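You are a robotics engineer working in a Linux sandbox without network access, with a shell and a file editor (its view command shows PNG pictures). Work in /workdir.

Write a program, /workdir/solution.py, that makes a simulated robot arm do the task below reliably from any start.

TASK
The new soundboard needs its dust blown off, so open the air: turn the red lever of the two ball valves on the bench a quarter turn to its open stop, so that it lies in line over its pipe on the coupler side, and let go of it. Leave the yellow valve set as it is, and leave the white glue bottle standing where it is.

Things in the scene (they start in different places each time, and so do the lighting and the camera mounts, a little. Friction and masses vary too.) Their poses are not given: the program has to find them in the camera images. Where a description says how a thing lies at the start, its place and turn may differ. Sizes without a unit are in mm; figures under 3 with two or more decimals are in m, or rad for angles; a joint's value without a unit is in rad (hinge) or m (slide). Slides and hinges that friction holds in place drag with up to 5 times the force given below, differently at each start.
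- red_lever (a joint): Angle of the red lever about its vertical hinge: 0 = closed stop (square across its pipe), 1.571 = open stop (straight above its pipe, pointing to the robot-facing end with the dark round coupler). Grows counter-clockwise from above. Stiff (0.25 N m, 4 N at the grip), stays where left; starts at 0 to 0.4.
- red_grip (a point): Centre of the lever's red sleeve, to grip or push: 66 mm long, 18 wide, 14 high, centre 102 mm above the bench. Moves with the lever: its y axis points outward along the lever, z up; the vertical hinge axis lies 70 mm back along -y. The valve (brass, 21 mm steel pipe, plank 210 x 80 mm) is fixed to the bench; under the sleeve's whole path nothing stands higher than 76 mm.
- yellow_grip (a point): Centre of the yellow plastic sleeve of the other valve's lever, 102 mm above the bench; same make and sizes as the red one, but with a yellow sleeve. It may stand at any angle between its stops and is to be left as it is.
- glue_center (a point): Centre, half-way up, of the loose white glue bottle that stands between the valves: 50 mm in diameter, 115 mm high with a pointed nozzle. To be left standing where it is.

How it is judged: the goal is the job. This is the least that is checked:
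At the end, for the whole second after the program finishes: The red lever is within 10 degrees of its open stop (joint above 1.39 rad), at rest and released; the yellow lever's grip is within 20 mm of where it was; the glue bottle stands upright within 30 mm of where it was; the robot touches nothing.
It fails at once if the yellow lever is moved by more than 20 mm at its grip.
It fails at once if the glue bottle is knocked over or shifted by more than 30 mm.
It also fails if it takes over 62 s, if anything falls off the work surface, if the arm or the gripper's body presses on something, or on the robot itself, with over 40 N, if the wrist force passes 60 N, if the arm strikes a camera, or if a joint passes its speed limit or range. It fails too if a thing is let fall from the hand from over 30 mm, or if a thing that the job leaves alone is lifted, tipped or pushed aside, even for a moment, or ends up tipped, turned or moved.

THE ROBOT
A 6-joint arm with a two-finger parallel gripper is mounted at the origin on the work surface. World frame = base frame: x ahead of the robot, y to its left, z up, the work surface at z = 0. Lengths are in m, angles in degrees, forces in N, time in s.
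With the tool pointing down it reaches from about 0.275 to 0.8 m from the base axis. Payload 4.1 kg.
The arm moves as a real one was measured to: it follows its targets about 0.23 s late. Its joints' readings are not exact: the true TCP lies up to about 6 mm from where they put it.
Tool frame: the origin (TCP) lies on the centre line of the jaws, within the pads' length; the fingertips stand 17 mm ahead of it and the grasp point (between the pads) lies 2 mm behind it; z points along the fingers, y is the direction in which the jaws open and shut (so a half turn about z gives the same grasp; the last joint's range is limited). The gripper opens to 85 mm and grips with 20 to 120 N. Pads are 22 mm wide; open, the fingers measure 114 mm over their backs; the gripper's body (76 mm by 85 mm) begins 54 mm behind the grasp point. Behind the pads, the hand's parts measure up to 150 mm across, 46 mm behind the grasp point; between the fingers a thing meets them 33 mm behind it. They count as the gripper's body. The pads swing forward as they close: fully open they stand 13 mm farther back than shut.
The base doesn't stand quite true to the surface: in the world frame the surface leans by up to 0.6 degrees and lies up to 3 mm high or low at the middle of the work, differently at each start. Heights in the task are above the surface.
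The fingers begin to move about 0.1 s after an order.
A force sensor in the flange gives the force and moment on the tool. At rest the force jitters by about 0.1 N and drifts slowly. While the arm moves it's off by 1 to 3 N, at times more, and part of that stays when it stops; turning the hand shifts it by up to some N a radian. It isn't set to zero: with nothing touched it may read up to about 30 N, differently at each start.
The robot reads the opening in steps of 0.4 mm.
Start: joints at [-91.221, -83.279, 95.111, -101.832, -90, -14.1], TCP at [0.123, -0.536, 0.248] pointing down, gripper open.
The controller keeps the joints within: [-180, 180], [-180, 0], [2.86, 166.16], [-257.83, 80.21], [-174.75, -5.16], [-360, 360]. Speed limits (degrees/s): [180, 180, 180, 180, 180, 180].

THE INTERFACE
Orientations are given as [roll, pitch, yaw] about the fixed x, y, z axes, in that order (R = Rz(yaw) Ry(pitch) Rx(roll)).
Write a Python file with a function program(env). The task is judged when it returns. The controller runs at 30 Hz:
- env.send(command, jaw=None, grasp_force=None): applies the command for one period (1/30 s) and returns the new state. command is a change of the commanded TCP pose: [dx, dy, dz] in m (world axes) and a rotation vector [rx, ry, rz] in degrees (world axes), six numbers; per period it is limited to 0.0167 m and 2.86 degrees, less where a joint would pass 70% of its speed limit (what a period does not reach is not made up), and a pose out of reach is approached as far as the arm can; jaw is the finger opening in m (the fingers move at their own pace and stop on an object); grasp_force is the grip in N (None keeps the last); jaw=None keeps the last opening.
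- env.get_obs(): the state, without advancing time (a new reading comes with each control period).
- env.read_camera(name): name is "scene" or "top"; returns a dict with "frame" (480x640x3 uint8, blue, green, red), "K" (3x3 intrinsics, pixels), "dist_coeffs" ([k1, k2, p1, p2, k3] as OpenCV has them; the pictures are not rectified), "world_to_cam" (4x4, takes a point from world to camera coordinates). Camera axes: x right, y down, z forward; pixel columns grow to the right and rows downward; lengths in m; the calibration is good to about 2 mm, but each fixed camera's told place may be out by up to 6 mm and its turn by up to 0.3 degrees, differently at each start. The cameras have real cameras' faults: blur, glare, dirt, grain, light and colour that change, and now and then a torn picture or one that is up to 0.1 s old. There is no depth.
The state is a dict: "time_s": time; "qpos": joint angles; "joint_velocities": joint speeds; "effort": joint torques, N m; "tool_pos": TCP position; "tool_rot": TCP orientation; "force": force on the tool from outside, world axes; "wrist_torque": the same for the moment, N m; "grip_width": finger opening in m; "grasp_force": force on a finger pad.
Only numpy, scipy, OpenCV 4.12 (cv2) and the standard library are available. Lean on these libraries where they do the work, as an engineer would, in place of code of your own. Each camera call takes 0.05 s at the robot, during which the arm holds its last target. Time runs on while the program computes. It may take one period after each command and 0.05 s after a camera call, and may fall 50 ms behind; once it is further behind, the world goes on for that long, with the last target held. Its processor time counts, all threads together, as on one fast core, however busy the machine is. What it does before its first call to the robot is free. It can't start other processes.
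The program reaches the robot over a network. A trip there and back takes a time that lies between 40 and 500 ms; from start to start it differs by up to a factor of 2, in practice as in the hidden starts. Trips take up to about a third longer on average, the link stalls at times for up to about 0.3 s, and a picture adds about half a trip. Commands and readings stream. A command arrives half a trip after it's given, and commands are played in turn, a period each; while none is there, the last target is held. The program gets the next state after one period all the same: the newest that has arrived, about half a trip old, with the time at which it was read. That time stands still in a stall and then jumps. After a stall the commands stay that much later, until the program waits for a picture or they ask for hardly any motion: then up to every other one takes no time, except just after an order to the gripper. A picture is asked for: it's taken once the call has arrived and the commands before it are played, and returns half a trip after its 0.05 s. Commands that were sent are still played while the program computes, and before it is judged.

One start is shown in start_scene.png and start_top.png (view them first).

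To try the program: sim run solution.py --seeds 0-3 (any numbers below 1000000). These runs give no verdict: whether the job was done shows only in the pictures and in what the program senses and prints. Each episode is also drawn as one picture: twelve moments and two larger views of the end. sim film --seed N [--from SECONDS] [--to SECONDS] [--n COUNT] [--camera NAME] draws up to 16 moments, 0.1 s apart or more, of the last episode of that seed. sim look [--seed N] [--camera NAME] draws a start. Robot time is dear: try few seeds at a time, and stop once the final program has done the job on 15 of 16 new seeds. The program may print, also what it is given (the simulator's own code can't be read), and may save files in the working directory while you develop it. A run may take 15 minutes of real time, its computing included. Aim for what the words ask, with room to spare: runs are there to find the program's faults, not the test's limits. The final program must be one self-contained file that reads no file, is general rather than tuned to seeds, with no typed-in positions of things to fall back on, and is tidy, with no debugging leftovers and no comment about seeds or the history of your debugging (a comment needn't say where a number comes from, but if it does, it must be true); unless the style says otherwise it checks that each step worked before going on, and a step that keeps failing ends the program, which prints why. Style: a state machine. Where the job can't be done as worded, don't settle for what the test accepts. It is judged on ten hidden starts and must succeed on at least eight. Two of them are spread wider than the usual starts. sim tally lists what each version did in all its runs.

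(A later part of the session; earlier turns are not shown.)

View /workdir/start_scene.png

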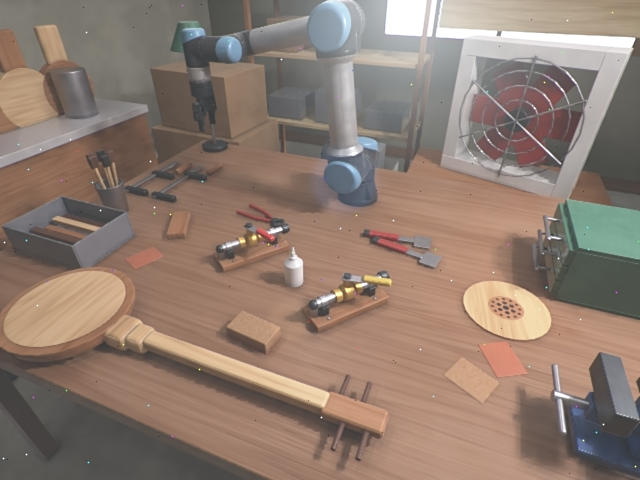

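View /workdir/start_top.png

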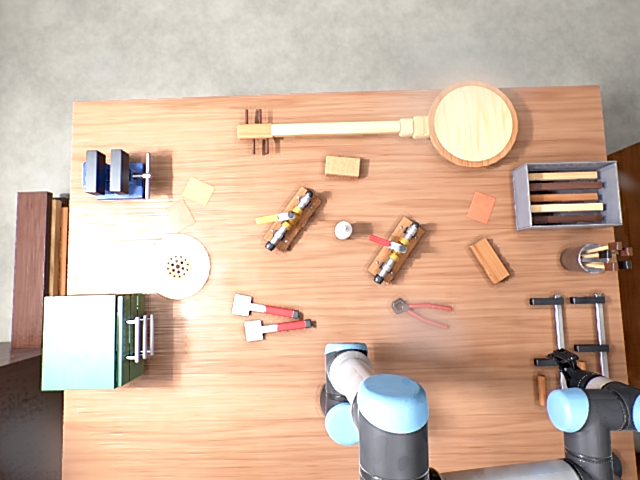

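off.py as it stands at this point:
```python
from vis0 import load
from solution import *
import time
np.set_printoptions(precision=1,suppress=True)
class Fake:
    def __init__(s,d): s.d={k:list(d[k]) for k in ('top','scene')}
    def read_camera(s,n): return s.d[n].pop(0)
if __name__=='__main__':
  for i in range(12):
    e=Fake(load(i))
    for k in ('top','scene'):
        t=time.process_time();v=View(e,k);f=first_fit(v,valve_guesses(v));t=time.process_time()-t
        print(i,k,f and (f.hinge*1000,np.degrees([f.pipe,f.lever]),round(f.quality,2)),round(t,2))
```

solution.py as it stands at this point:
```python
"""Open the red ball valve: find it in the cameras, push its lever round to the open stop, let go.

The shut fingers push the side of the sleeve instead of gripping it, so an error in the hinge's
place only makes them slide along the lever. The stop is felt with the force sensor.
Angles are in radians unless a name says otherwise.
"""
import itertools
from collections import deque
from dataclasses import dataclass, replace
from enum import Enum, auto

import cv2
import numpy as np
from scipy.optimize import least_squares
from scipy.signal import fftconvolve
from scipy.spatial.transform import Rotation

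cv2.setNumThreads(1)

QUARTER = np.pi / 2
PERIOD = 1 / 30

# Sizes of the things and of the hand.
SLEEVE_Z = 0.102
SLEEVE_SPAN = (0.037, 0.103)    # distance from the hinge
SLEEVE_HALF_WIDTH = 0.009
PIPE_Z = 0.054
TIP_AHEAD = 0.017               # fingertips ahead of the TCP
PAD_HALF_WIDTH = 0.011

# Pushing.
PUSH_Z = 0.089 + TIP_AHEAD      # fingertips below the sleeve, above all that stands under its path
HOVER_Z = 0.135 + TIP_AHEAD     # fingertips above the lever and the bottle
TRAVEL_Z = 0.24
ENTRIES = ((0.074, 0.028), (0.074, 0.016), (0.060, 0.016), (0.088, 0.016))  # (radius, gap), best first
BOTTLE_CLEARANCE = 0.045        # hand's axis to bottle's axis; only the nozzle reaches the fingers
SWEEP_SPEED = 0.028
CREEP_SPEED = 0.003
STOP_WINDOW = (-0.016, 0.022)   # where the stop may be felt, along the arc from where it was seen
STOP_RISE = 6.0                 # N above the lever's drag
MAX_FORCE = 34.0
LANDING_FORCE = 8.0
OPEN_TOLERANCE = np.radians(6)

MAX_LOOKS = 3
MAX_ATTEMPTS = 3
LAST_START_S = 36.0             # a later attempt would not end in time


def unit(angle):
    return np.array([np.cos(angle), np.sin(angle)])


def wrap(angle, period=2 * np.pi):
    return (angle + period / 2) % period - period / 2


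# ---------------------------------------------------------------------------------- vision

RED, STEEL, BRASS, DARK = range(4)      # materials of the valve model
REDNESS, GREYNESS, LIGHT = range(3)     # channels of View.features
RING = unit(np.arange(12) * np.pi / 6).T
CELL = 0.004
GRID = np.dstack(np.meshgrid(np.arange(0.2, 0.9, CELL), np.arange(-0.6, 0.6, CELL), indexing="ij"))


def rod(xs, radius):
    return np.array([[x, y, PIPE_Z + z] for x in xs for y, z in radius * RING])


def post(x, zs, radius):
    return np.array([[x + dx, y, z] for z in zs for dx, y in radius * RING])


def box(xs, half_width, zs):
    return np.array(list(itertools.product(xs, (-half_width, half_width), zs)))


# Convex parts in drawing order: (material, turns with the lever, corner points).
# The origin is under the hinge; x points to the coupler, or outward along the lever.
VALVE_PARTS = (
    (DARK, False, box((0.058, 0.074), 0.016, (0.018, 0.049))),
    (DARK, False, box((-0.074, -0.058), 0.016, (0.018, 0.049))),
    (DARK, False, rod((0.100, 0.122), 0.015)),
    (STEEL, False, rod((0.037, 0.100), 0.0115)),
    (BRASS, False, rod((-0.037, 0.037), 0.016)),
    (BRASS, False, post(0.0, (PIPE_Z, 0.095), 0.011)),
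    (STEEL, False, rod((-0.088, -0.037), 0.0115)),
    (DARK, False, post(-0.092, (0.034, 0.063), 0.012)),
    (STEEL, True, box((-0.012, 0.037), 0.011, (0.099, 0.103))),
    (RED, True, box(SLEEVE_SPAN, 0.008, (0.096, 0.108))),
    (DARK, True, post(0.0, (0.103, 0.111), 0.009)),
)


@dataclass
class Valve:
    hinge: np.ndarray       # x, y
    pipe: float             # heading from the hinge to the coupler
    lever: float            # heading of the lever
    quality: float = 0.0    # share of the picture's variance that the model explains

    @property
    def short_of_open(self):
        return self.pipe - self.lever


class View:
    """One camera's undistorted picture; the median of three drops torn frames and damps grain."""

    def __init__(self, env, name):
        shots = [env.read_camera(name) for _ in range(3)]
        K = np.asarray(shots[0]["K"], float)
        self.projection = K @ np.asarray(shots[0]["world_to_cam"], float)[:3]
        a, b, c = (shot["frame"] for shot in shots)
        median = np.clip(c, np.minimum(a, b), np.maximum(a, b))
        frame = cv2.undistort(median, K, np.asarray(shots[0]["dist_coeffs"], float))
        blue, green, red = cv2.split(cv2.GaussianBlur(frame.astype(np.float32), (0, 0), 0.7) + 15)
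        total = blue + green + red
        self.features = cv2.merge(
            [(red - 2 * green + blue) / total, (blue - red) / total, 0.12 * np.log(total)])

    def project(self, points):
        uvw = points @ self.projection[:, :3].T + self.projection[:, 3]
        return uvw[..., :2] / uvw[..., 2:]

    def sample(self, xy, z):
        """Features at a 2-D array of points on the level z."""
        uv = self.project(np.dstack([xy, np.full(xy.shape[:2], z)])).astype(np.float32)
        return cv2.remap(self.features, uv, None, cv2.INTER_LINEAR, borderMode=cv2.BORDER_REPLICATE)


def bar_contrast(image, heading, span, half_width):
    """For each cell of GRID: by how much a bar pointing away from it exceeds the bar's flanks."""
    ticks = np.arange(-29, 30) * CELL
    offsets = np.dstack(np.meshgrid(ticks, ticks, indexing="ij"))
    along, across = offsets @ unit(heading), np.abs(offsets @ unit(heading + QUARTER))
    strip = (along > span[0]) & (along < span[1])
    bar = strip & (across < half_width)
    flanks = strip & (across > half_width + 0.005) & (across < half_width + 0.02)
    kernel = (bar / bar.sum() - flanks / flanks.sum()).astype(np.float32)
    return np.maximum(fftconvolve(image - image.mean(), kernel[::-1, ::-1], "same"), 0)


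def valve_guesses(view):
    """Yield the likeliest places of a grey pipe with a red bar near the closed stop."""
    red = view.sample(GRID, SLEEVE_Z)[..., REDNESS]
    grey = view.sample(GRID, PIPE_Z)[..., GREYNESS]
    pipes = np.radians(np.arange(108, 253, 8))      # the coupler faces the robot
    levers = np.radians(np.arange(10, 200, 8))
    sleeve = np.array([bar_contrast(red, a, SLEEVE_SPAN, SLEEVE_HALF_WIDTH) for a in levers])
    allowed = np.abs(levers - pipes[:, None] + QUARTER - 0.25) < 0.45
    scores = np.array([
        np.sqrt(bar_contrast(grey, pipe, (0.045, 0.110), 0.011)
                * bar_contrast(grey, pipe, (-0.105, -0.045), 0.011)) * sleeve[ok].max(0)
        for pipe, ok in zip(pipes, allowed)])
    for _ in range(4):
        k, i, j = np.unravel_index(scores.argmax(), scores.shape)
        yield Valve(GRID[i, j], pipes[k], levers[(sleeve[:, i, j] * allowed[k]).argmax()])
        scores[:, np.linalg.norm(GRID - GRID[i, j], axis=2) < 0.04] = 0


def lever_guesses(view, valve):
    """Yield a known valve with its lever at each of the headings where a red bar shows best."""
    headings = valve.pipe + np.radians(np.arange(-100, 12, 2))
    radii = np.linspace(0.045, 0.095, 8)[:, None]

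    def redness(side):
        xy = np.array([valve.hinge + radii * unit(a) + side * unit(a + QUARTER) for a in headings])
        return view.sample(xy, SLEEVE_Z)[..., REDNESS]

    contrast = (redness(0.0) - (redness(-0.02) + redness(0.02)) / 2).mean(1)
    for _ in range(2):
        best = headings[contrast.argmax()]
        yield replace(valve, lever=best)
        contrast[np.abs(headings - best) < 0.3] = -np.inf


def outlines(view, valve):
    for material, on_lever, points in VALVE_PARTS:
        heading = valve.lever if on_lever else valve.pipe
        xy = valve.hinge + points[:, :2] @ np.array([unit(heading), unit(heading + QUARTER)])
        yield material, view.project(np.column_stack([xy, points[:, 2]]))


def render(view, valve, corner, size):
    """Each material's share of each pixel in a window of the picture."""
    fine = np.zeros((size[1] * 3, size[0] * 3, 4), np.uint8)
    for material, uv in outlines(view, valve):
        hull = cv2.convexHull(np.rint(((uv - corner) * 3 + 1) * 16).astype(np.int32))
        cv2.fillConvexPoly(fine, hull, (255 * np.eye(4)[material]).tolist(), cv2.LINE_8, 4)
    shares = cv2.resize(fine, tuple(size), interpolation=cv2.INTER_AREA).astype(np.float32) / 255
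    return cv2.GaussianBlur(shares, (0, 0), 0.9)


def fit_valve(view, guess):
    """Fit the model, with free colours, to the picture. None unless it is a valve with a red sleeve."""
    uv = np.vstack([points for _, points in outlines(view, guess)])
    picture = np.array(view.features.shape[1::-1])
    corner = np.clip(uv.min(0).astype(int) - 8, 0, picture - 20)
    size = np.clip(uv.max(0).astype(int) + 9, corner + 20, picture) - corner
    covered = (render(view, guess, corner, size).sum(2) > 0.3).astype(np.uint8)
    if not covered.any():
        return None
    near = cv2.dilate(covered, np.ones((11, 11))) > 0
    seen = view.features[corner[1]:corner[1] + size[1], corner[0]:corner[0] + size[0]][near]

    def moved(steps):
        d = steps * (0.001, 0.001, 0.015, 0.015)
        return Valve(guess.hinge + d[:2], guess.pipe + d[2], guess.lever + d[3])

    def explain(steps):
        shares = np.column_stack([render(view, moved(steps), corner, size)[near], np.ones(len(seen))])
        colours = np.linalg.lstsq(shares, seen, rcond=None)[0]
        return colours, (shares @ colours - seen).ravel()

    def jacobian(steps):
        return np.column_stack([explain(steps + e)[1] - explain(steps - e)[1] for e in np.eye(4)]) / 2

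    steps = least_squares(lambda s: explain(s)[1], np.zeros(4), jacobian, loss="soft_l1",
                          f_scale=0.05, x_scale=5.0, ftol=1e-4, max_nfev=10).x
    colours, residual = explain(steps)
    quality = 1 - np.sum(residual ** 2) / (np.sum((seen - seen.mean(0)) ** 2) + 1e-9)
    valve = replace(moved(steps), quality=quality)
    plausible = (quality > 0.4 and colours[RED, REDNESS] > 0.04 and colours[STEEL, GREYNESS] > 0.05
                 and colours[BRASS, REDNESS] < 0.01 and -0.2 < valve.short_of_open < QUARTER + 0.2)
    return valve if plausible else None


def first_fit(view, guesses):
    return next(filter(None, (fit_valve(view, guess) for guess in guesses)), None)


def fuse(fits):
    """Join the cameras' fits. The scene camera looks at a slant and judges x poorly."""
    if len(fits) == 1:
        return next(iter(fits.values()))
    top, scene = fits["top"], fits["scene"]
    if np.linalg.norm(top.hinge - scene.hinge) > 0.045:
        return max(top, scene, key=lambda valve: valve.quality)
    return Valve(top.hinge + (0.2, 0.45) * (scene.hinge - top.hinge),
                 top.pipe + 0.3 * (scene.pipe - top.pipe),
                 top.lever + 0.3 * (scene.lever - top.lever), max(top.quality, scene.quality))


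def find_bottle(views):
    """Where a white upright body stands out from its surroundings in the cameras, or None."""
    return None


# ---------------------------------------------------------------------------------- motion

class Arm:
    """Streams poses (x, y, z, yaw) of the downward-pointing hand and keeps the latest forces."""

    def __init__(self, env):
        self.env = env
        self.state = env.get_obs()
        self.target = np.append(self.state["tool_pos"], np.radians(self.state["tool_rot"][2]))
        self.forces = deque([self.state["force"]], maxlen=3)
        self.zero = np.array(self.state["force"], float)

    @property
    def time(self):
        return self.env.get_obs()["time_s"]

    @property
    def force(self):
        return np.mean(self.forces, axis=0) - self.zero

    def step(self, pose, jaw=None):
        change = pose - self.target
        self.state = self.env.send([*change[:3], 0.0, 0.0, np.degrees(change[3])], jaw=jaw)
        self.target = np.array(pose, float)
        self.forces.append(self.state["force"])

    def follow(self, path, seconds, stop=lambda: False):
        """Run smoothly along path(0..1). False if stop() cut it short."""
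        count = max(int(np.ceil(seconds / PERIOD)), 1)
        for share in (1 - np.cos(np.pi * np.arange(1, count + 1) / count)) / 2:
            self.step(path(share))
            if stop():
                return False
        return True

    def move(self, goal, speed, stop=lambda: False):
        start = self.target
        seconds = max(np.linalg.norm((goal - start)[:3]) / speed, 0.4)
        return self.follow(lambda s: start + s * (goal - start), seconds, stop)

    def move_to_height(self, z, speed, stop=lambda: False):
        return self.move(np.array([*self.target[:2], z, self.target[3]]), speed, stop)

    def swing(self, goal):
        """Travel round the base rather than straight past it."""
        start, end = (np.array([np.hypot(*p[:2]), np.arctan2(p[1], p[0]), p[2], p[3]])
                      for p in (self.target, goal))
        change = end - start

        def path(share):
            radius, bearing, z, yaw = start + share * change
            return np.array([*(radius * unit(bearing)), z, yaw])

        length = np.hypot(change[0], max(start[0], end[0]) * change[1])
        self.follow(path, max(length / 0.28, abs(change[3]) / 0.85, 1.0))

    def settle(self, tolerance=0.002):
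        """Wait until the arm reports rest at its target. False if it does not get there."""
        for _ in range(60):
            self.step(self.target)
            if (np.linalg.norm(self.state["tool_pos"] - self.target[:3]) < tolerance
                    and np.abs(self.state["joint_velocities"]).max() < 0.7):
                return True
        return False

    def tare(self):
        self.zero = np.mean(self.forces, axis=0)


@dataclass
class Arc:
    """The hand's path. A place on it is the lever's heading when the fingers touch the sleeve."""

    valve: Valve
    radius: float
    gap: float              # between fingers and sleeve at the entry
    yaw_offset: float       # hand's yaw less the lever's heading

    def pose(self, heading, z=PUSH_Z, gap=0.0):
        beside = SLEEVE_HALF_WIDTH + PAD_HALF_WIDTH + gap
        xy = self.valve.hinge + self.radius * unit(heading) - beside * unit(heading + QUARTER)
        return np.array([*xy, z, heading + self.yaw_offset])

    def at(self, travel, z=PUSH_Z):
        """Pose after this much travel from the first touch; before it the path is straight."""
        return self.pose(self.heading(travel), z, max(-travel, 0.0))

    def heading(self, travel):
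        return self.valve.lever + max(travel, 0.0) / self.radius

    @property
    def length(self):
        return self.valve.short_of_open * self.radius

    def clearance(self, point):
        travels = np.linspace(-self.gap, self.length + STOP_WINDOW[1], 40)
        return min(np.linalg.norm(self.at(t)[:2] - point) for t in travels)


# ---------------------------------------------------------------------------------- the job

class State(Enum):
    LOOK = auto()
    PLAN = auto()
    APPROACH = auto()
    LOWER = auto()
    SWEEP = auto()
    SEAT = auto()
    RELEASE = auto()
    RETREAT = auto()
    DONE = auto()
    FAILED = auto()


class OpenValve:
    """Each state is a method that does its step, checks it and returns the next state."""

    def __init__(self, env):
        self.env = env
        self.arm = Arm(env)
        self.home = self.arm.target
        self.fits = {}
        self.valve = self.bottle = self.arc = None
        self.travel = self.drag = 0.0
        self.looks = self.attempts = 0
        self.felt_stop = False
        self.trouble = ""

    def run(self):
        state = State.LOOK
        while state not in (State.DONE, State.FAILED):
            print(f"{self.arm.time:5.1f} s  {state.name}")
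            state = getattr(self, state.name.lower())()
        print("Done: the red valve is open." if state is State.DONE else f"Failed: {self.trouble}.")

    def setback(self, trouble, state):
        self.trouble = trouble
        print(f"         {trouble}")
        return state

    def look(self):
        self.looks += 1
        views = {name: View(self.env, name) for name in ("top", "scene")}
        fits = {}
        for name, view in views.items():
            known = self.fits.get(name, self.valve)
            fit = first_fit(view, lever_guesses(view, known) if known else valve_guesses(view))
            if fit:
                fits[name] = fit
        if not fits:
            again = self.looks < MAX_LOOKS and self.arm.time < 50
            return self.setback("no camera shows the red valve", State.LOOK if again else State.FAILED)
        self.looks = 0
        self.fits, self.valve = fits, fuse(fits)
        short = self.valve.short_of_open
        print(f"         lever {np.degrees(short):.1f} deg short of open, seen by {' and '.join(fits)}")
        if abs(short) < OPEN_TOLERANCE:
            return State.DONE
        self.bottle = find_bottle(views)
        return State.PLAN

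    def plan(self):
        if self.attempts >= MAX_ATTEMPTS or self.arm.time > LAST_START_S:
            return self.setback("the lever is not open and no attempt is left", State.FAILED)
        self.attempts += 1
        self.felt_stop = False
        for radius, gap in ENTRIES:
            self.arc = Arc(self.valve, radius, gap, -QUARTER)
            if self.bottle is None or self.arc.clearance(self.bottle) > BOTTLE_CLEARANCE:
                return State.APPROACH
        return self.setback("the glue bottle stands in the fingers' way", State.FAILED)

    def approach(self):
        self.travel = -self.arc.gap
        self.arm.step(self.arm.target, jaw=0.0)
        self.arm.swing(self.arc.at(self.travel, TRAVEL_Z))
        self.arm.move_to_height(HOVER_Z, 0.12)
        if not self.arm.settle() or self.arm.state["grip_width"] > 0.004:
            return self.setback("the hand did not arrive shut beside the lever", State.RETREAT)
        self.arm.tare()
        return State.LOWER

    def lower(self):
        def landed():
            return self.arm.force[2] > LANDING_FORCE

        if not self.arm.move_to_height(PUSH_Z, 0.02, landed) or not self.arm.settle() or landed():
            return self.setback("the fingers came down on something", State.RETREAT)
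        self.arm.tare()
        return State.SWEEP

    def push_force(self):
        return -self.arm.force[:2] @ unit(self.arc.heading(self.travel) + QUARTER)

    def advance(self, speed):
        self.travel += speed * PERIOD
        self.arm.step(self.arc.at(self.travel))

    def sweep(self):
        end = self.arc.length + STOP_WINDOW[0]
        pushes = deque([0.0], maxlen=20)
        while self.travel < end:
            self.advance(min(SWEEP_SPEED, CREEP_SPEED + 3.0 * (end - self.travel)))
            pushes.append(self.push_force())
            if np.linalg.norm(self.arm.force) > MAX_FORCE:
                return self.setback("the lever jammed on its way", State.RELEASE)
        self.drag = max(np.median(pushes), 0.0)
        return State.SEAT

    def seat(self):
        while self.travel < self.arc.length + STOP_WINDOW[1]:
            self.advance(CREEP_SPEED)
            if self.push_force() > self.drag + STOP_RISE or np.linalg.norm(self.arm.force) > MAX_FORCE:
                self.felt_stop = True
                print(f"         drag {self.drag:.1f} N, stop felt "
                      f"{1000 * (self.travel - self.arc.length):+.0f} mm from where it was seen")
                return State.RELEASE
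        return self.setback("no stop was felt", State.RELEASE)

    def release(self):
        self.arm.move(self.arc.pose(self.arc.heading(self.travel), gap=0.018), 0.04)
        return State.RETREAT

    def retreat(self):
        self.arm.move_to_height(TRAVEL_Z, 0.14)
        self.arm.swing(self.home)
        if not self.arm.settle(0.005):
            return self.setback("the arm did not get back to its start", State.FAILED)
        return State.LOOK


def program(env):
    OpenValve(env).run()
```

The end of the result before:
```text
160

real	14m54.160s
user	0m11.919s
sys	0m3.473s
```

```bash
cd /workdir; python3 - <<'E'
s=open('solution.py').read()
a=s.index('def find_bottle'); b=s.index('# ---',a)
s=s[:a]+'''def find_bottle(views):
    """Where a white upright body stands out from what is beside it, or None if nothing does."""
    total = 0.0
    for view in views.values():
        def whiteness(side, z):
            features = view.sample(GRID + (0.0, side), z)
            return cv2.GaussianBlur(features[..., GREYNESS] + features[..., LIGHT], (0, 0), 1.0)

        body = np.min([whiteness(side, z) for side in (-0.012, 0.012) for z in (0.015, 0.04, 0.065)], 0)
        beside = np.max([whiteness(side, 0.04) for side in (-0.04, 0.04)], 0)
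        total += cv2.GaussianBlur(np.maximum(body - beside, 0), (0, 0), 2.0)
    return GRID[np.unravel_index(total.argmax(), total.shape)] if total.max() > 0.04 else None


'''+s[b:]
open('solution.py','w').write(s)
E
cat > off2.py <<'E'
from off import *
import solution
A=[]
for i in range(12):
    e=Fake(load(i));V={k:View(e,k) for k in('top','scene')};t=time.process_time()
    b=find_bottle(V);t=time.process_time()-t
    print(i,[None if x is None else x*1000 for x in(b,*[find_bottle({k:V[k]}) for k in V])],round(t,2))
d=load(3)
T=[];S=[]
for s in range(100,180):
    row=[]
    for k in('top','scene'):
        im=cv2.imread(f'looks/{s}_{k}.png');c=dict(d[k][0],frame=im)
        v=View(Fake({'top':[c]*3,'scene':[c]*3}),k);f=first_fit(v,valve_guesses(v));b=find_bottle({k:v})
        row.append((k,f and (round(f.quality,2).item(),round(90-np.degrees(f.short_of_open)),round(np.degrees(f.pipe)))))
        if f:
            for m,uv in outlines(v,f):
                if m==RED or m==BRASS:cv2.polylines(im,[cv2.convexHull(uv.astype(np.int32))],True,(0,255,0))
        if b is not None:cv2.circle(im,v.project(np.array([*b,.04])).astype(int).tolist(),14,(255,0,0))
        if k=='top' and f and b is not None:
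            r=b-f.hinge;row.append((np.array([r@unit(f.pipe),r@unit(f.pipe-QUARTER)])*1000,round(1000*Arc(f,.074,.028,0).clearance(b))))
        (T if k=='top' else S).append(cv2.putText(im[150:350,170:490].copy() if k=='top' else im[170:370,150:470].copy(),str(s),(2,14),0,.5,(0,0,255)))
    print(s,row)
for n,L in(('t',T),('s',S)):
  for h in(0,1):cv2.imwrite(f'{n}{h}.png',cv2.vconcat([cv2.hconcat(L[i:i+5]) for i in range(40*h,40*h+40,5)]))
E
python3 off2.py
```

View /workdir/t0.png

View /workdir/s0.png

```text
0 [array([368.,  32.]), array([372.,  32.]), array([360.,  32.])] 0.09
1 [array([492., -24.]), array([264., 272.]), array([500., -24.])] 0.08
2 [array([388.,  12.]), array([392.,   8.]), array([396.,  20.])] 0.1
3 [array([512., -20.]), array([512., -24.]), array([460., 476.])] 0.1
4 [array([484.,  24.]), array([488.,  20.]), array([484.,  24.])] 0.13
5 [array([408., -16.]), array([264., 244.]), array([412., -16.])] 0.07
6 [array([576., -20.]), array([576., -20.]), array([476., 448.])] 0.09
7 [array([440., -48.]), array([440., -48.]), array([444., -36.])] 0.1
8 [array([436.,   0.]), array([272., 268.]), array([452.,  12.])] 0.11
9 [array([ 252., -112.]), array([ 256., -116.]), array([ 256., -108.])] 0.13
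10 [array([468.,  48.]), array([468.,  44.]), array([472.,  56.])] 0.09
11 [array([444., -12.]), None, array([452.,  -8.])] 0.09
100 [('top', (0.69, 4, 168)), (array([  16.5, -251.2]), 256), ('scene', (0.52, 7, 166))]
101 [('top', (0.82, 5, 187)), (array([ 99.5, 117.9]), 78), ('scene', (0.76, 4, 183))]
102 [('top', (0.63, 6, 189)), (array([  -8.4, -246.7]), 259), ('scene', None)]
103 [('top', (0.8, 10, 189)), (array([-83.9, 199.6]), 128), ('scene', (0.56, 10, 185))]
104 [('top', (0.68, 19, 154)), (array([ 2.2, 27.4]), 49), ('scene', (0.5, 22, 151))]
105 [('top', (0.63, 6, 172)), (array([ -81. , -346.6]), 378), ('scene', (0.68, 4, 171))]
106 [('top', (0.72, 1, 178)), (array([-6. ,  3.5]), 72), ('scene', (0.78, 0, 174))]
107 [('top', (0.67, 19, 169)), (array([ 1.4, 19.9]), 57), ('scene', (0.66, 20, 167))]
108 [('top', (0.78, 14, 176)), (array([ -22.1, -197.6]), 219), ('scene', (0.5, 15, 174))]
109 [('top', (0.79, 23, 167)), (array([142.8, 289.7]), 246), ('scene', (0.75, 21, 165))]
110 [('top', (0.84, 10, 182)), (array([ 85.7, 116.6]), 68), ('scene', (0.68, 10, 180))]
111 [('top', (0.69, 5, 189)), (array([ -81.1, -200. ]), 253), ('scene', (0.5, 5, 185))]
112 [('top', (0.79, 17, 166)), (array([  -1. , -151.7]), 168), ('scene', (0.72, 16, 162))]
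113 [('top', (0.67, 17, 183)), (array([ 115.2, -334.4]), 334), ('scene', (0.66, 15, 181))]
114 [('top', (0.74, 3, 180)), (array([267.2, 133.9]), 222), ('scene', (0.81, 4, 179))]
115 [('top', (0.81, 9, 202)), (array([-38.6, 298. ]), 218), ('scene', (0.74, 13, 199))]
116 [('top', None), ('scene', (0.48, 13, 187))]
117 [('top', (0.75, 13, 179)), (array([ 259.4, -193.7]), 264), ('scene', (0.78, 14, 176))]
118 [('top', (0.82, 21, 151)), (array([191.8, 205.2]), 204), ('scene', (0.58, 18, 143))]
119 [('top', (0.71, 21, 159)), (array([ -60.9, -303.8]), 331), ('scene', (0.79, 24, 155))]
120 [('top', (0.69, 16, 169)), (array([ 0.8, 20.7]), 56), ('scene', (0.69, 21, 166))]
121 [('top', (0.75, 1, 168)), (array([437.5,  41.3]), 363), ('scene', (0.75, 2, 163))]
122 [('top', (0.78, 22, 144)), (array([ -13.2, -183.4]), 202), ('scene', (0.72, 22, 140))]
123 [('top', (0.81, 20, 167)), (array([463.5, 433.1]), 558), ('scene', (0.88, 21, 167))]
124 [('top', (0.83, 8, 211)), (array([ 60.8, 443. ]), 370), ('scene', (0.71, 11, 208))]
125 [('top', (0.61, 2, 194)), (array([  64.9, -339.7]), 337), ('scene', (0.57, 6, 190))]
126 [('top', (0.6, 2, 195)), (array([ 100. , -316.2]), 315), ('scene', (0.58, 2, 190))]
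127 [('top', (0.83, 0, 208)), (array([ 204.6, -184.8]), 223), ('scene', (0.7, 2, 208))]
128 [('top', (0.73, 11, 170)), (array([ 23. , 340.3]), 264), ('scene', (0.68, 9, 169))]
129 [('top', (0.79, 8, 194)), (array([83.6, 97.4]), 52), ('scene', (0.72, 7, 190))]
130 [('top', (0.81, 0, 159)), (array([141.9, 217.3]), 183), ('scene', (0.78, 5, 154))]
131 [('top', (0.67, 21, 149)), (array([ -45.4, -204.3]), 236), ('scene', (0.68, 20, 152))]
132 [('top', (0.78, 6, 201)), (array([-80.3, 197.4]), 126), ('scene', (0.87, 10, 197))]
133 [('top', (0.72, 15, 183)), (array([  16. , -269.6]), 274), ('scene', (0.62, 14, 180))]
134 [('top', (0.73, 7, 218)), (array([ 19.6, 160.7]), 85), ('scene', (0.76, 7, 217))]
135 [('top', (0.72, 14, 200)), (array([223.4, -48.4]), 154), ('scene', (0.69, 15, 200))]
136 [('top', (0.66, 18, 162)), (array([-1. , 28.5]), 48), ('scene', (0.67, 19, 160))]
137 [('top', (0.74, 12, 174)), (array([247.8,  78. ]), 183), ('scene', (0.68, 19, 172))]
138 [('top', (0.64, 16, 218)), (array([ 262.1, -134.1]), 227), ('scene', (0.55, 16, 217))]
139 [('top', (0.74, 17, 138)), (array([  66.4, -239.5]), 237), ('scene', (0.76, 18, 137))]
140 [('top', (0.69, 24, 191)), (array([   0.7, -241.7]), 251), ('scene', (0.55, 25, 190))]
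141 [('top', (0.8, 18, 161)), (array([238.3, 225.5]), 251), ('scene', (0.72, 18, 157))]
142 [('top', (0.81, 11, 195)), (array([114.9, 140.6]), 105), ('scene', (0.85, 11, 194))]
143 [('top', (0.56, 3, 208)), (array([ 113.3, -350.8]), 350), ('scene', (0.68, 6, 204))]
144 [('top', (0.81, 3, 146)), (array([120. , 274.8]), 223), ('scene', (0.66, 4, 144))]
145 [('top', (0.75, 21, 157)), (array([ 1.8, 19. ]), 58), ('scene', (0.56, 21, 152))]
146 [('top', (0.65, 1, 204)), (array([ 248.1, -300.2]), 343), ('scene', None)]
147 [('top', (0.8, 2, 205)), (array([  4.7, 202.6]), 126), ('scene', (0.7, 2, 202))]
148 [('top', (0.77, 14, 184)), (array([-91. , 219.5]), 150), ('scene', (0.74, 16, 179))]
149 [('top', (0.71, 10, 168)), (array([ 121.6, -140.8]), 145), ('scene', (0.76, 12, 164))]
150 [('top', (0.68, 7, 160)), (array([ -13.6, -283.2]), 295), ('scene', (0.67, 9, 157))]
151 [('top', (0.78, 11, 212)), (array([-163.3,  117.5]), 136), ('scene', (0.67, 12, 210))]
152 [('top', (0.8, 16, 170)), (array([ 62.7, 252.9]), 184), ('scene', (0.75, 15, 166))]
153 [('top', (0.66, 0, 201)), (array([221.5, 185.7]), 212), ('scene', (0.52, 12, 199))]
154 [('top', (0.8, 5, 176)), (array([ -30.9, -151.1]), 183), ('scene', (0.84, 7, 176))]
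155 [('top', (0.68, 7, 181)), (array([ -88.9, -223.9]), 276), ('scene', (0.42, 12, 181))]
156 [('top', (0.84, 2, 155)), (array([-22.8, 168.2]), 93), ('scene', (0.75, 4, 148))]
157 [('top', (0.82, 15, 149)), (array([267.3, 196.8]), 255), ('scene', (0.77, 17, 145))]
158 [('top', (0.82, 19, 193)), (array([ 95.6, 204.2]), 149), ('scene', (0.81, 21, 189))]
159 [('top', (0.76, 9, 144)), (array([261.3, 132.9]), 217), ('scene', (0.65, 7, 141))]
160 [('top', (0.74, 12, 197)), (array([ 98.3, 365. ]), 301), ('scene', (0.83, 12, 197))]
161 [('top', (0.83, 13, 162)), (array([107.7, 259. ]), 204), ('scene', (0.6, 10, 156))]
162 [('top', (0.77, 13, 214)), (array([-124.3,  116.9]), 100), ('scene', (0.76, 14, 215))]
163 [('top', (0.72, 21, 192)), (array([  56.4, -132.8]), 132), ('scene', (0.82, 21, 189))]
164 [('top', (0.8, 2, 182)), (array([-0.9, 20.1]), 57), ('scene', (0.81, 4, 184))]
165 [('top', (0.77, 22, 205)), (array([  -4.1, -147.2]), 166), ('scene', (0.65, 21, 206))]
166 [('top', (0.79, 21, 171)), (array([ 38.1, 302.2]), 223), ('scene', (0.82, 20, 171))]
167 [('top', (0.64, 7, 143)), (array([ -24.3, -131.6]), 164), ('scene', (0.71, 9, 139))]
168 [('top', (0.53, 11, 202)), (array([ 188.1, -249.5]), 271), ('scene', (0.74, 9, 200))]
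169 [('top', (0.73, 3, 210)), (array([ 341.8, -164.2]), 311), ('scene', (0.64, 2, 208))]
170 [('top', (0.86, 15, 201)), (array([-64.3, 258.8]), 179), ('scene', (0.64, 15, 198))]
171 [('top', (0.73, 13, 163)), (array([ -61.4, -291. ]), 320), ('scene', (0.64, 16, 160))]
172 [('top', (0.8, 20, 167)), (array([188.9, 216.3]), 210), ('scene', (0.8, 19, 164))]
173 [('top', (0.79, 21, 173)), (array([-82.9, 219.2]), 148), ('scene', (0.67, 20, 171))]
174 [('top', (0.86, 16, 177)), (array([ 27.7, 190.6]), 116), ('scene', (0.77, 15, 174))]
175 [('top', (0.77, 7, 188)), (array([255. , 457.7]), 447), ('scene', (0.75, 7, 181))]
176 [('top', (0.68, 17, 201)), (array([209.8, 179.9]), 200), ('scene', (0.44, 7, 202))]
177 [('top', (0.85, 14, 179)), (array([ 54.4, 313.1]), 241), ('scene', (0.82, 17, 176))]
178 [('top', (0.81, 6, 210)), (array([-107.9,  129.3]), 85), ('scene', (0.57, 7, 209))]
179 [('top', (0.65, 23, 158)), (array([ -33.9, -310.5]), 327), ('scene', (0.75, 21, 157))]
```

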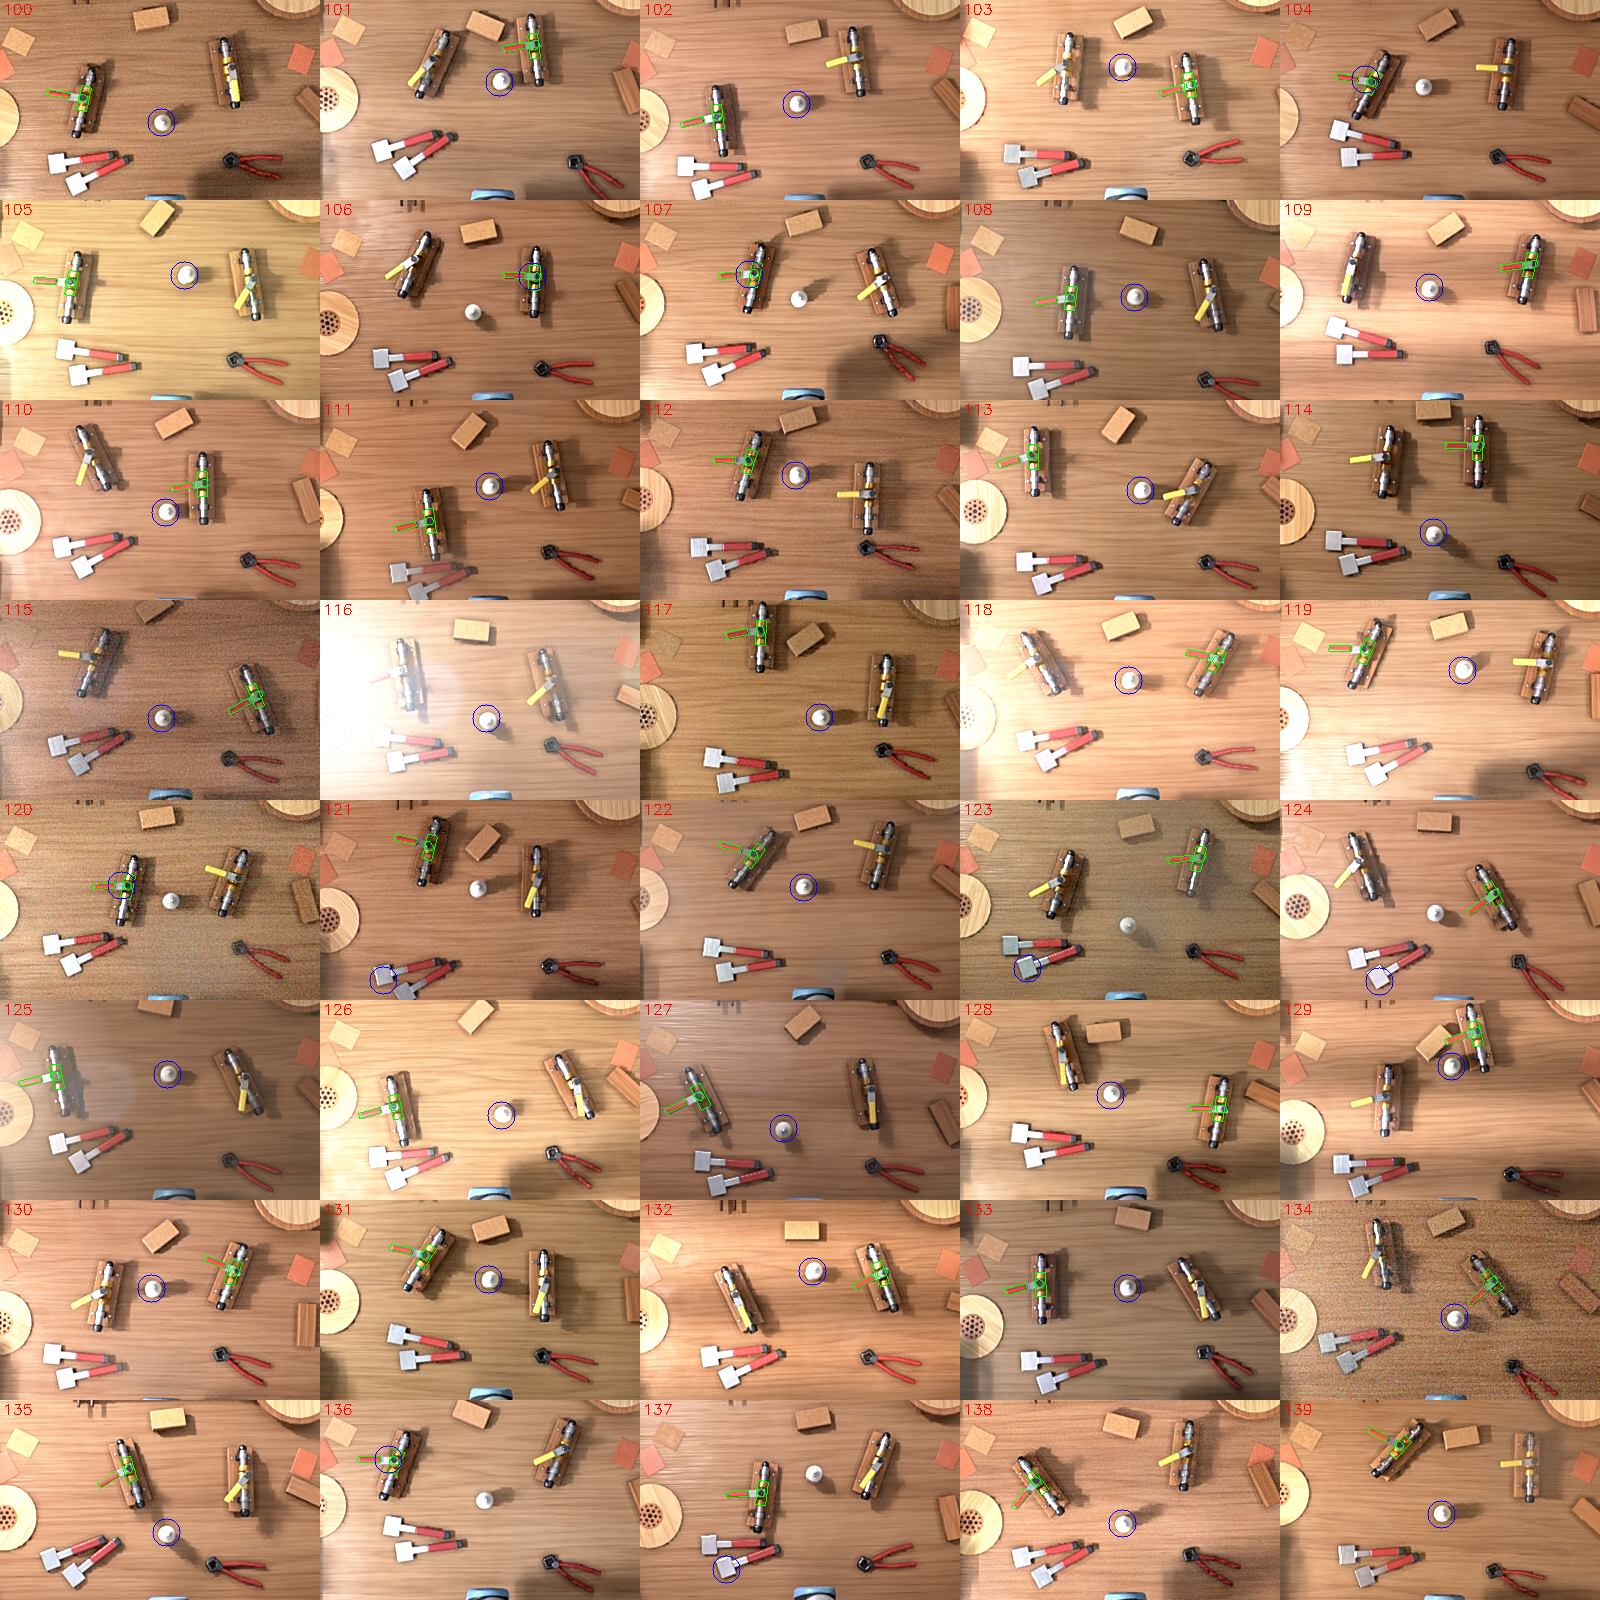

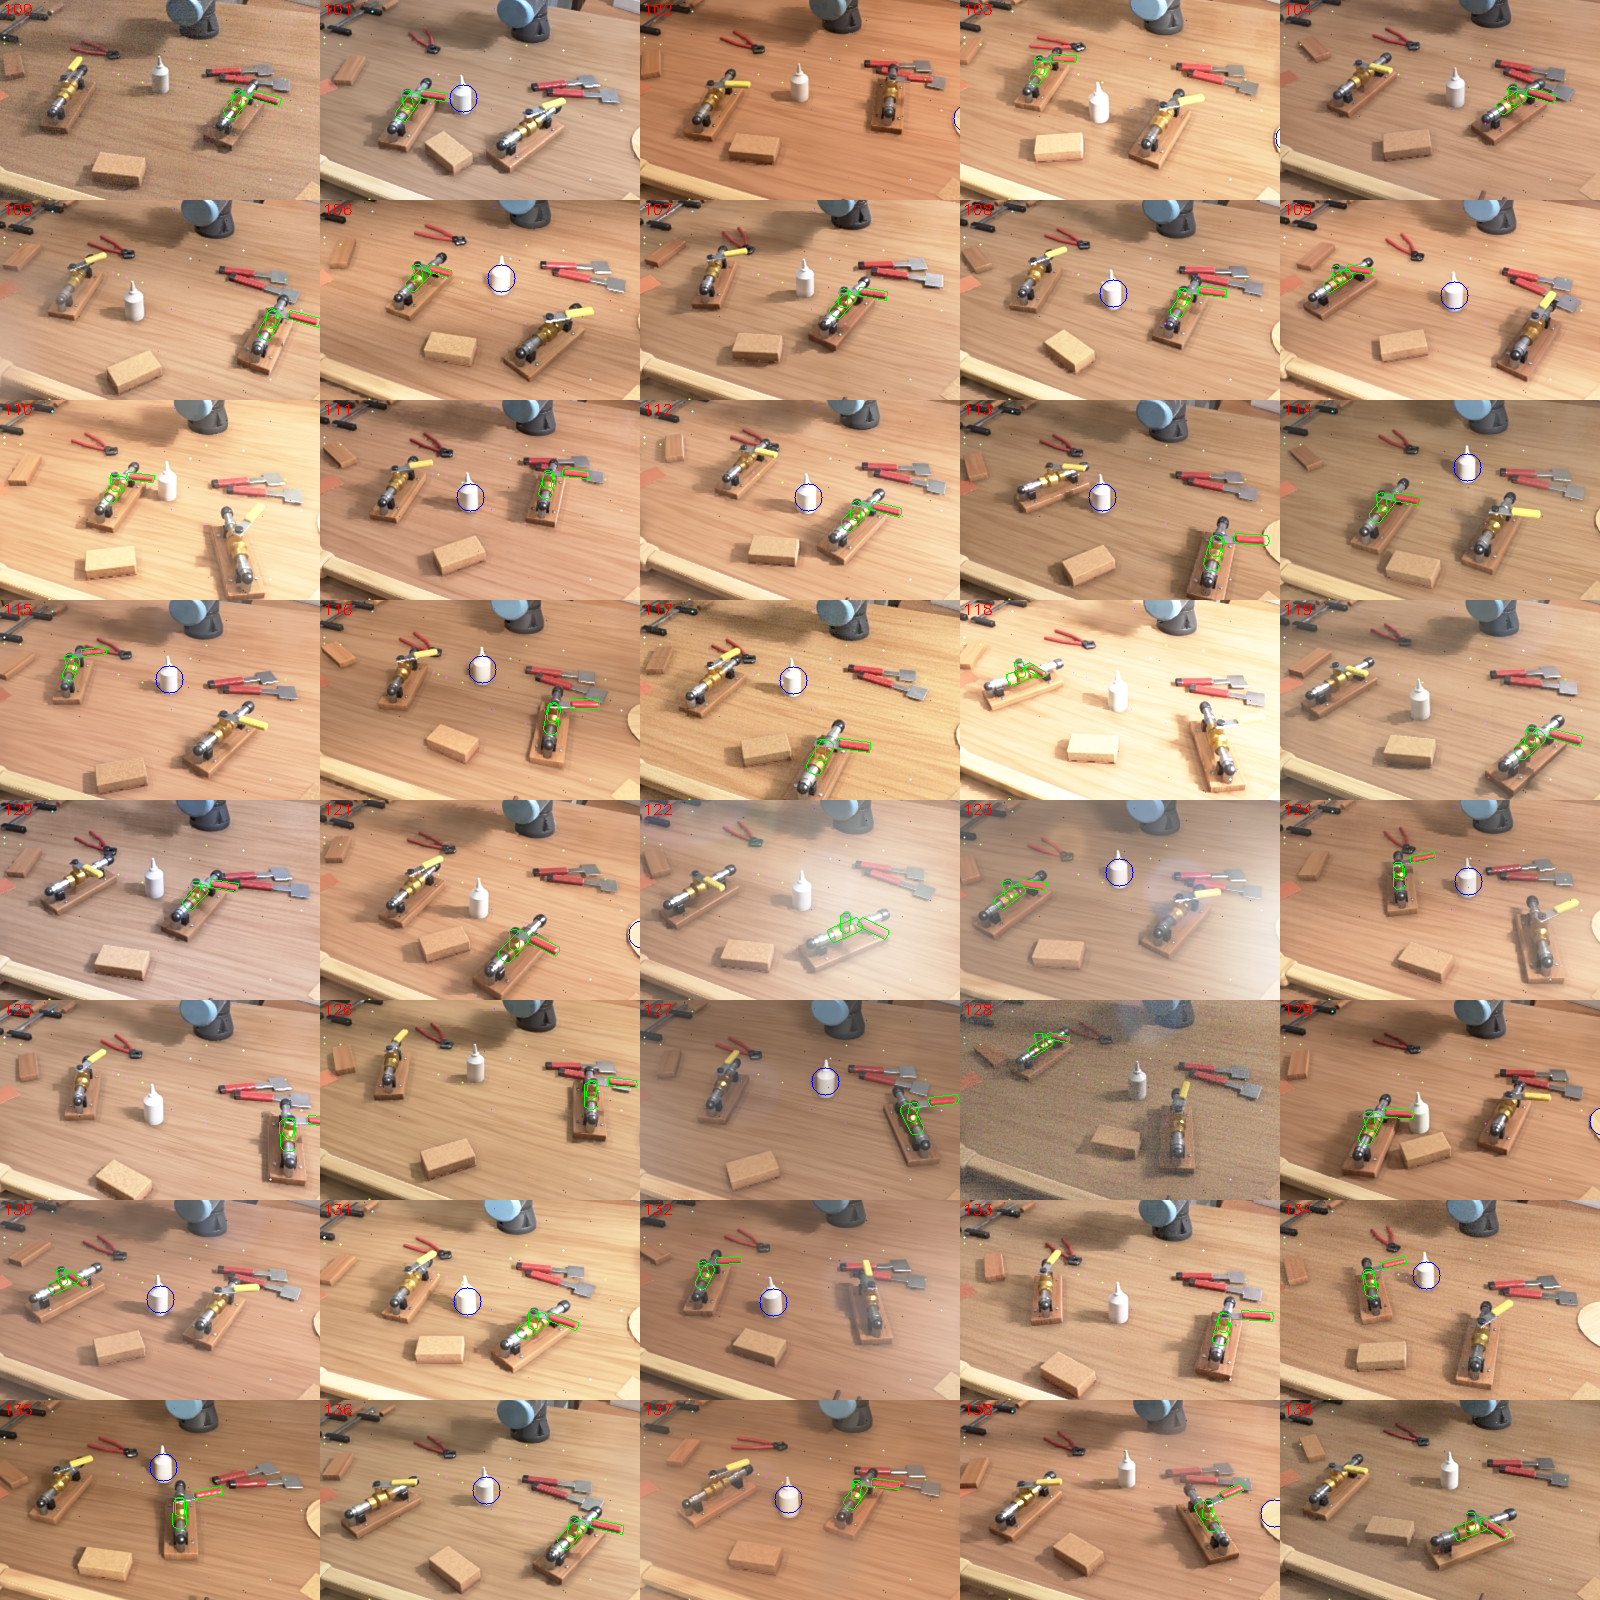

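```bash
cd /workdir; python3 - <<'E'
s=open('solution.py').read()
a=s.index('def find_bottle'); b=s.index('# ---',a)
s=s[:a]+'''def bottle_near(views, fits):
    """Offset from the hinge of a white upright body near the valve, or None if none shows."""
    ticks = np.arange(-0.19, 0.19, CELL)
    offsets = np.dstack(np.meshgrid(ticks, ticks, indexing="ij"))
    scores = []
    for name, valve in fits.items():
        def whiteness(side, z):
            features = views[name].sample(valve.hinge + offsets + (0.0, side), z)
            return cv2.GaussianBlur(features[..., [GREYNESS, LIGHT]], (0, 0), 1.0)

        body = np.min([whiteness(side, z) for side in (-0.012, 0.012) for z in (0.015, 0.04, 0.065)], 0)
        beside = np.max([whiteness(side, 0.04) for side in (-0.04, 0.04)], 0)
        off_plank = ((np.abs(offsets @ unit(valve.pipe)) > 0.135)
                     | (np.abs(offsets @ unit(valve.pipe + QUARTER)) > 0.06))
        contrast = np.maximum((body - beside).sum(2), 0) * off_plank
        scores.append(cv2.GaussianBlur(contrast, (0, 0), 2.0))
    score = np.prod(scores, 0) ** (1 / len(scores))
    print('%.3f'%score.max(),end=' ') #DBG
    return offsets[np.unravel_index(score.argmax(), score.shape)] if score.max() > 0.0 else None


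'''+s[b:]
open('solution.py','w').write(s)
E
cat > off2.py <<'E'
from off import *
d=load(3);T=[]
for s in list(range(12))+list(range(100,180)):
    V={};F={}
    for k in('top','scene'):
        if s<100:e=Fake(load(s));im=e.d[k][0]['frame'].copy()
        else:
            im=cv2.imread(f'looks/{s}_{k}.png');c=dict(d[k][0],frame=im);e=Fake({'top':[c]*3,'scene':[c]*3})
        V[k]=v=View(e,k);f=first_fit(v,valve_guesses(v))
        if f:F[k]=f
        if k=='top':top=im
    print(s,end=' ')
    b=bottle_near(V,F);o=[bottle_near(V,{k:F[k]}) for k in F]
    f=fuse(F) if s<100 else list(F.values())[0]
    if b is not None:
        print(b*1000,[x*1000 for x in o if x is not None],round(1000*Arc(f,.074,.028,0).clearance(f.hinge+b)))
        cv2.circle(top,V['top'].project(np.array([*(f.hinge+b),.04])).astype(int).tolist(),14,(255,0,0))
    else: print()
E
python3 off2.py | sort -k2 -n -r
```

```text
147 0.123 0.158 0.095 [-86. 186.] [array([-86., 186.]), array([-86., 186.])] 128
135 0.122 0.115 0.134 [-190. -118.] [array([-190., -122.]), array([-190., -114.])] 149
149 0.105 0.137 0.124 [-146. -106.] [array([-146., -114.]), array([-138.,  -98.])] 139
124 0.105 0.130 0.084 [-62. 186.] [array([-62., 186.]), array([-66., 186.])] 112
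162 0.103 0.117 0.116 [ 34. 170.] [array([ 38., 166.]), array([ 46., 186.])] 101
164 0.099 0.120 0.094 [ 110. -146.] [array([ 114., -150.]), array([ 118., -138.])] 233
111 0.099 0.178 0.074 [ 102. -190.] [array([ 114., -190.]), array([  94., -190.])] 249
178 0.096 0.106 0.089 [ 30. 162.] [array([ 30., 162.]), array([ 26., 162.])] 81
137 0.095 0.119 0.083 [  66. -158.] [array([  70., -162.]), array([  58., -162.])] 217
3 0.093 0.130 0.066 [ 54. 146.] [array([ 54., 146.]), array([ 50., 146.])] 70
142 0.093 0.152 0.061 [-146.  102.] [array([-150.,  106.]), array([-142.,  102.])] 101
134 0.093 0.128 0.067 [-114.  114.] [array([-114.,  114.]), array([-114.,  114.])] 85
158 0.090 0.112 0.075 [-138.  186.] [array([-134.,  186.]), array([-138.,  186.])] 155
10 0.089 0.180 0.049 [-38. -86.] [array([-38., -90.]), array([-34., -82.])] 120
154 0.075 0.175 0.039 [  22. -150.] [array([  18., -154.]), array([  34., -142.])] 182
176 0.073 0.093 0.076 [  42. -134.] [array([  50., -138.]), array([  42., -130.])] 153
112 0.072 0.141 0.049 [ -46. -146.] [array([ -34., -150.]), array([ -50., -142.])] 165
4 0.071 0.088 0.066 [-134. -190.] [array([-142., -190.]), array([-130., -190.])] 242
101 0.071 0.131 0.051 [-102.  102.] [array([-114.,  102.]), array([-90., 106.])] 68
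11 0.069 0.069 [ 70. 138.] [array([ 70., 138.])] 72
156 0.066 0.101 0.059 [ 98. 138.] [array([ 90., 142.]), array([110., 138.])] 91
129 0.065 0.140 0.042 [-106.   78.] [array([-106.,   74.]), array([-94.,  90.])] 55
120 0.064 0.116 0.045 [ -38. -130.] [array([ -38., -134.]), array([ -26., -122.])] 147
146 0.061 0.061 [-126.  106.] [array([-126.,  106.])] 88
165 0.060 0.107 0.038 [  66. -130.] [array([  66., -134.]), array([  74., -122.])] 164
163 0.060 0.140 0.029 [ -30. -138.] [array([ -26., -142.]), array([ -26., -134.])] 127
104 0.058 0.120 0.033 [ -14. -154.] [array([ -10., -158.]), array([ -14., -150.])] 193
121 0.057 0.121 0.046 [-134. -146.] [array([-130., -150.]), array([-130., -134.])] 170
145 0.056 0.132 0.065 [ -70. -150.] [array([-174.,  186.]), array([ -62., -138.])] 177
6 0.052 0.144 0.024 [ -50. -190.] [array([ -62., -190.]), array([ -46., -190.])] 215
0 0.052 0.069 0.049 [-70. 150.] [array([-82., 142.]), array([-62., 150.])] 89
107 0.047 0.129 0.022 [ -74. -134.] [array([ -74., -138.]), array([ -62., -126.])] 146
102 0.047 0.047 [-174.   98.] [array([-174.,   98.])] 123
167 0.045 0.117 0.021 [ -62. -118.] [array([ -62., -122.]), array([ -58., -110.])] 163
105 0.043 0.070 0.073 [-66. 162.] [array([-98., 158.]), array([-46., 154.])] 98
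2 0.041 0.060 0.071 [-50. 178.] [array([-178.,   38.]), array([-46., 186.])] 108
138 0.041 0.067 0.051 [-98. 154.] [array([-142.,  146.]), array([-82., 150.])] 97
174 0.040 0.054 0.029 [-18. 186.] [array([-14., 186.]), array([-18., 186.])] 110
8 0.038 0.090 0.036 [-150.   94.] [array([-190.,   86.]), array([-150.,   98.])] 100
110 0.038 0.124 0.016 [-86. 118.] [array([-90., 110.]), array([-78., 126.])] 69
122 0.037 0.129 0.017 [-102. -150.] [array([ -94., -154.]), array([-110., -146.])] 197
179 0.034 0.062 0.050 [ 14. 162.] [array([-174.,   10.]), array([ 30., 162.])] 86
139 0.031 0.043 0.040 [-190. -126.] [array([-190., -134.]), array([-190., -118.])] 219
133 0.030 0.035 0.069 [-102.  162.] [array([-114.,  154.]), array([-82., 162.])] 115
108 0.029 0.026 0.082 [   6. -190.] [array([-190.,  154.]), array([   6., -190.])] 209
127 0.026 0.108 0.031 [-30. 170.] [array([-190.,  -10.]), array([-22., 166.])] 90
126 0.026 0.046 0.031 [ 66. 166.] [array([ 14., 162.]), array([ 78., 162.])] 91
143 0.025 0.088 0.043 [-70.  98.] [array([-106.,   86.]), array([-54.,  98.])] 44
169 0.024 0.042 0.050 [-122.  186.] [array([-150.,  166.]), array([-102.,  178.])] 146
116 0.022 0.022 [-190.   46.] [array([-190.,   46.])] 119
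151 0.017 0.130 0.007 [ 86. 186.] [array([ 78., 186.]), array([ 50., 166.])] 142
117 0.016 0.068 0.005 [ -38. -118.] [array([ -42., -114.]), array([ -30., -118.])] 123
113 0.014 0.046 0.057 [-134.  126.] [array([-166.,  118.]), array([-106.,  126.])] 107
136 0.011 0.091 0.009 [-190.   -2.] [array([-190.,    6.]), array([102., 186.])] 119
168 0.008 0.052 0.005 [-166.  138.] [array([-190.,  134.]), array([-154.,  134.])] 139
125 0.007 0.021 0.074 [-90. 122.] [array([-190.,   -2.]), array([-82., 126.])] 75
131 0.006 0.018 0.115 [ -30. -178.] [array([  54., -138.]), array([ -42., -190.])] 218
150 0.005 0.018 0.005 [-102.  150.] [array([-126.,  142.]), array([-82., 146.])] 105
171 0.004 0.060 0.043 [-98. 186.] [array([-190.,   22.]), array([-74., 186.])] 134
140 0.004 0.030 0.002 [ 166. -146.] [array([-170.,  150.]), array([  42., -106.])] 273
155 0.003 0.031 0.004 [138.  86.] [array([-166.,  154.]), array([ 78., -78.])] 101
148 0.003 0.010 0.004 [ 70. 102.] [array([50., 98.]), array([ 78., 102.])] 51
132 0.003 0.013 0.006 [-38. 186.] [array([-6., 94.]), array([-38., 186.])] 109
7 0.002 0.014 0.023 [-10. 186.] [array([  46., -118.]), array([-34., 186.])] 110
170 0.002 0.005 0.003 [  22. -110.] [array([  26., -122.]), array([162., 126.])] 123
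160 0.002 0.011 0.001 [-14. -70.] [array([ 54., -54.]), array([-18., -74.])] 74
118 0.002 0.006 0.025 [-10. 150.] [array([-90., 134.]), array([ -2., 154.])] 74
9 0.001 0.058 0.001 [110. -70.] [array([-22., 126.]), array([ 70., 122.])] 176
5 0.001 0.005 0.003 [ -46. -190.] [array([ -94., -134.]), array([ 166., -178.])] 224
175 0.001 0.004 0.008 [ 82. 138.] [array([-102.,   74.]), array([ 86., 130.])] 77
166 0.001 0.018 0.002 [-138. -102.] [array([-106.,  -86.]), array([ 162., -166.])] 128
159 0.001 0.004 0.001 [-26. 130.] [array([-82., 122.]), array([-18., 138.])] 56
153 0.001 0.057 0.001 [ 62. -66.] [array([-182.,  162.]), array([130., -42.])] 138
152 0.001 0.006 0.002 [-38. -90.] [array([ -50., -190.]), array([-30., -74.])] 108
144 0.001 0.006 0.001 [ 122. -190.] [array([-58., 138.]), array([ 118., -190.])] 234
141 0.001 0.014 0.000 [-174.  -90.] [array([ -98., -106.]), array([-190.,  -82.])] 151
128 0.001 0.009 0.001 [  -2. -102.] [array([ 94., -82.]), array([-110.,  -90.])] 135
115 0.001 0.004 0.002 [ -50. -142.] [array([-102.,   58.]), array([ -42., -118.])] 113
114 0.001 0.003 0.001 [  2. 126.] [array([  58., -122.]), array([ -2., 118.])] 49
109 0.001 0.003 0.005 [186. 186.] [array([-138.,  186.]), array([-34., -82.])] 185
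106 0.001 0.061 0.001 [-146.  -90.] [array([-110.,  186.]), array([-178.,  186.])] 113
177 0.000 0.000 0.001 [-118.  -78.] [array([82., 90.]), array([-94., -70.])] 87
173 0.000 0.007 0.008 [  74. -114.] [array([62., 86.]), array([ 62., 186.])] 193
172 0.000 0.024 0.000 [-46. -90.] [array([ -82., -102.]), array([-30., -78.])] 109
161 0.000 0.006 0.013 [-26. -90.] [array([ 62., -94.]), array([ -6., -78.])] 121
157 0.000 0.019 0.001 [-22. 142.] [array([-42., -54.]), array([-10., 162.])] 67
130 0.000 0.003 0.000 [ 94. 142.] [array([-62., 114.]), array([-178., -126.])] 92
123 0.000 0.003 0.000 [-118. -102.] [array([ -6., 150.]), array([ -98., -118.])] 124
119 0.000 0.016 0.001 [-102. -142.] [array([ 18., 186.]), array([ 34., 134.])] 170
103 0.000 0.003 0.005 [-30. 150.] [array([-190.,  -10.]), array([ 14., 186.])] 76
100 0.000 0.045 0.000 [-46. -90.] [array([-190.,   86.]), array([ 30., 186.])] 107
1 0.000 0.003 0.001 [-42. -98.] [array([ 42., -54.]), array([ 86., 186.])] 78
```

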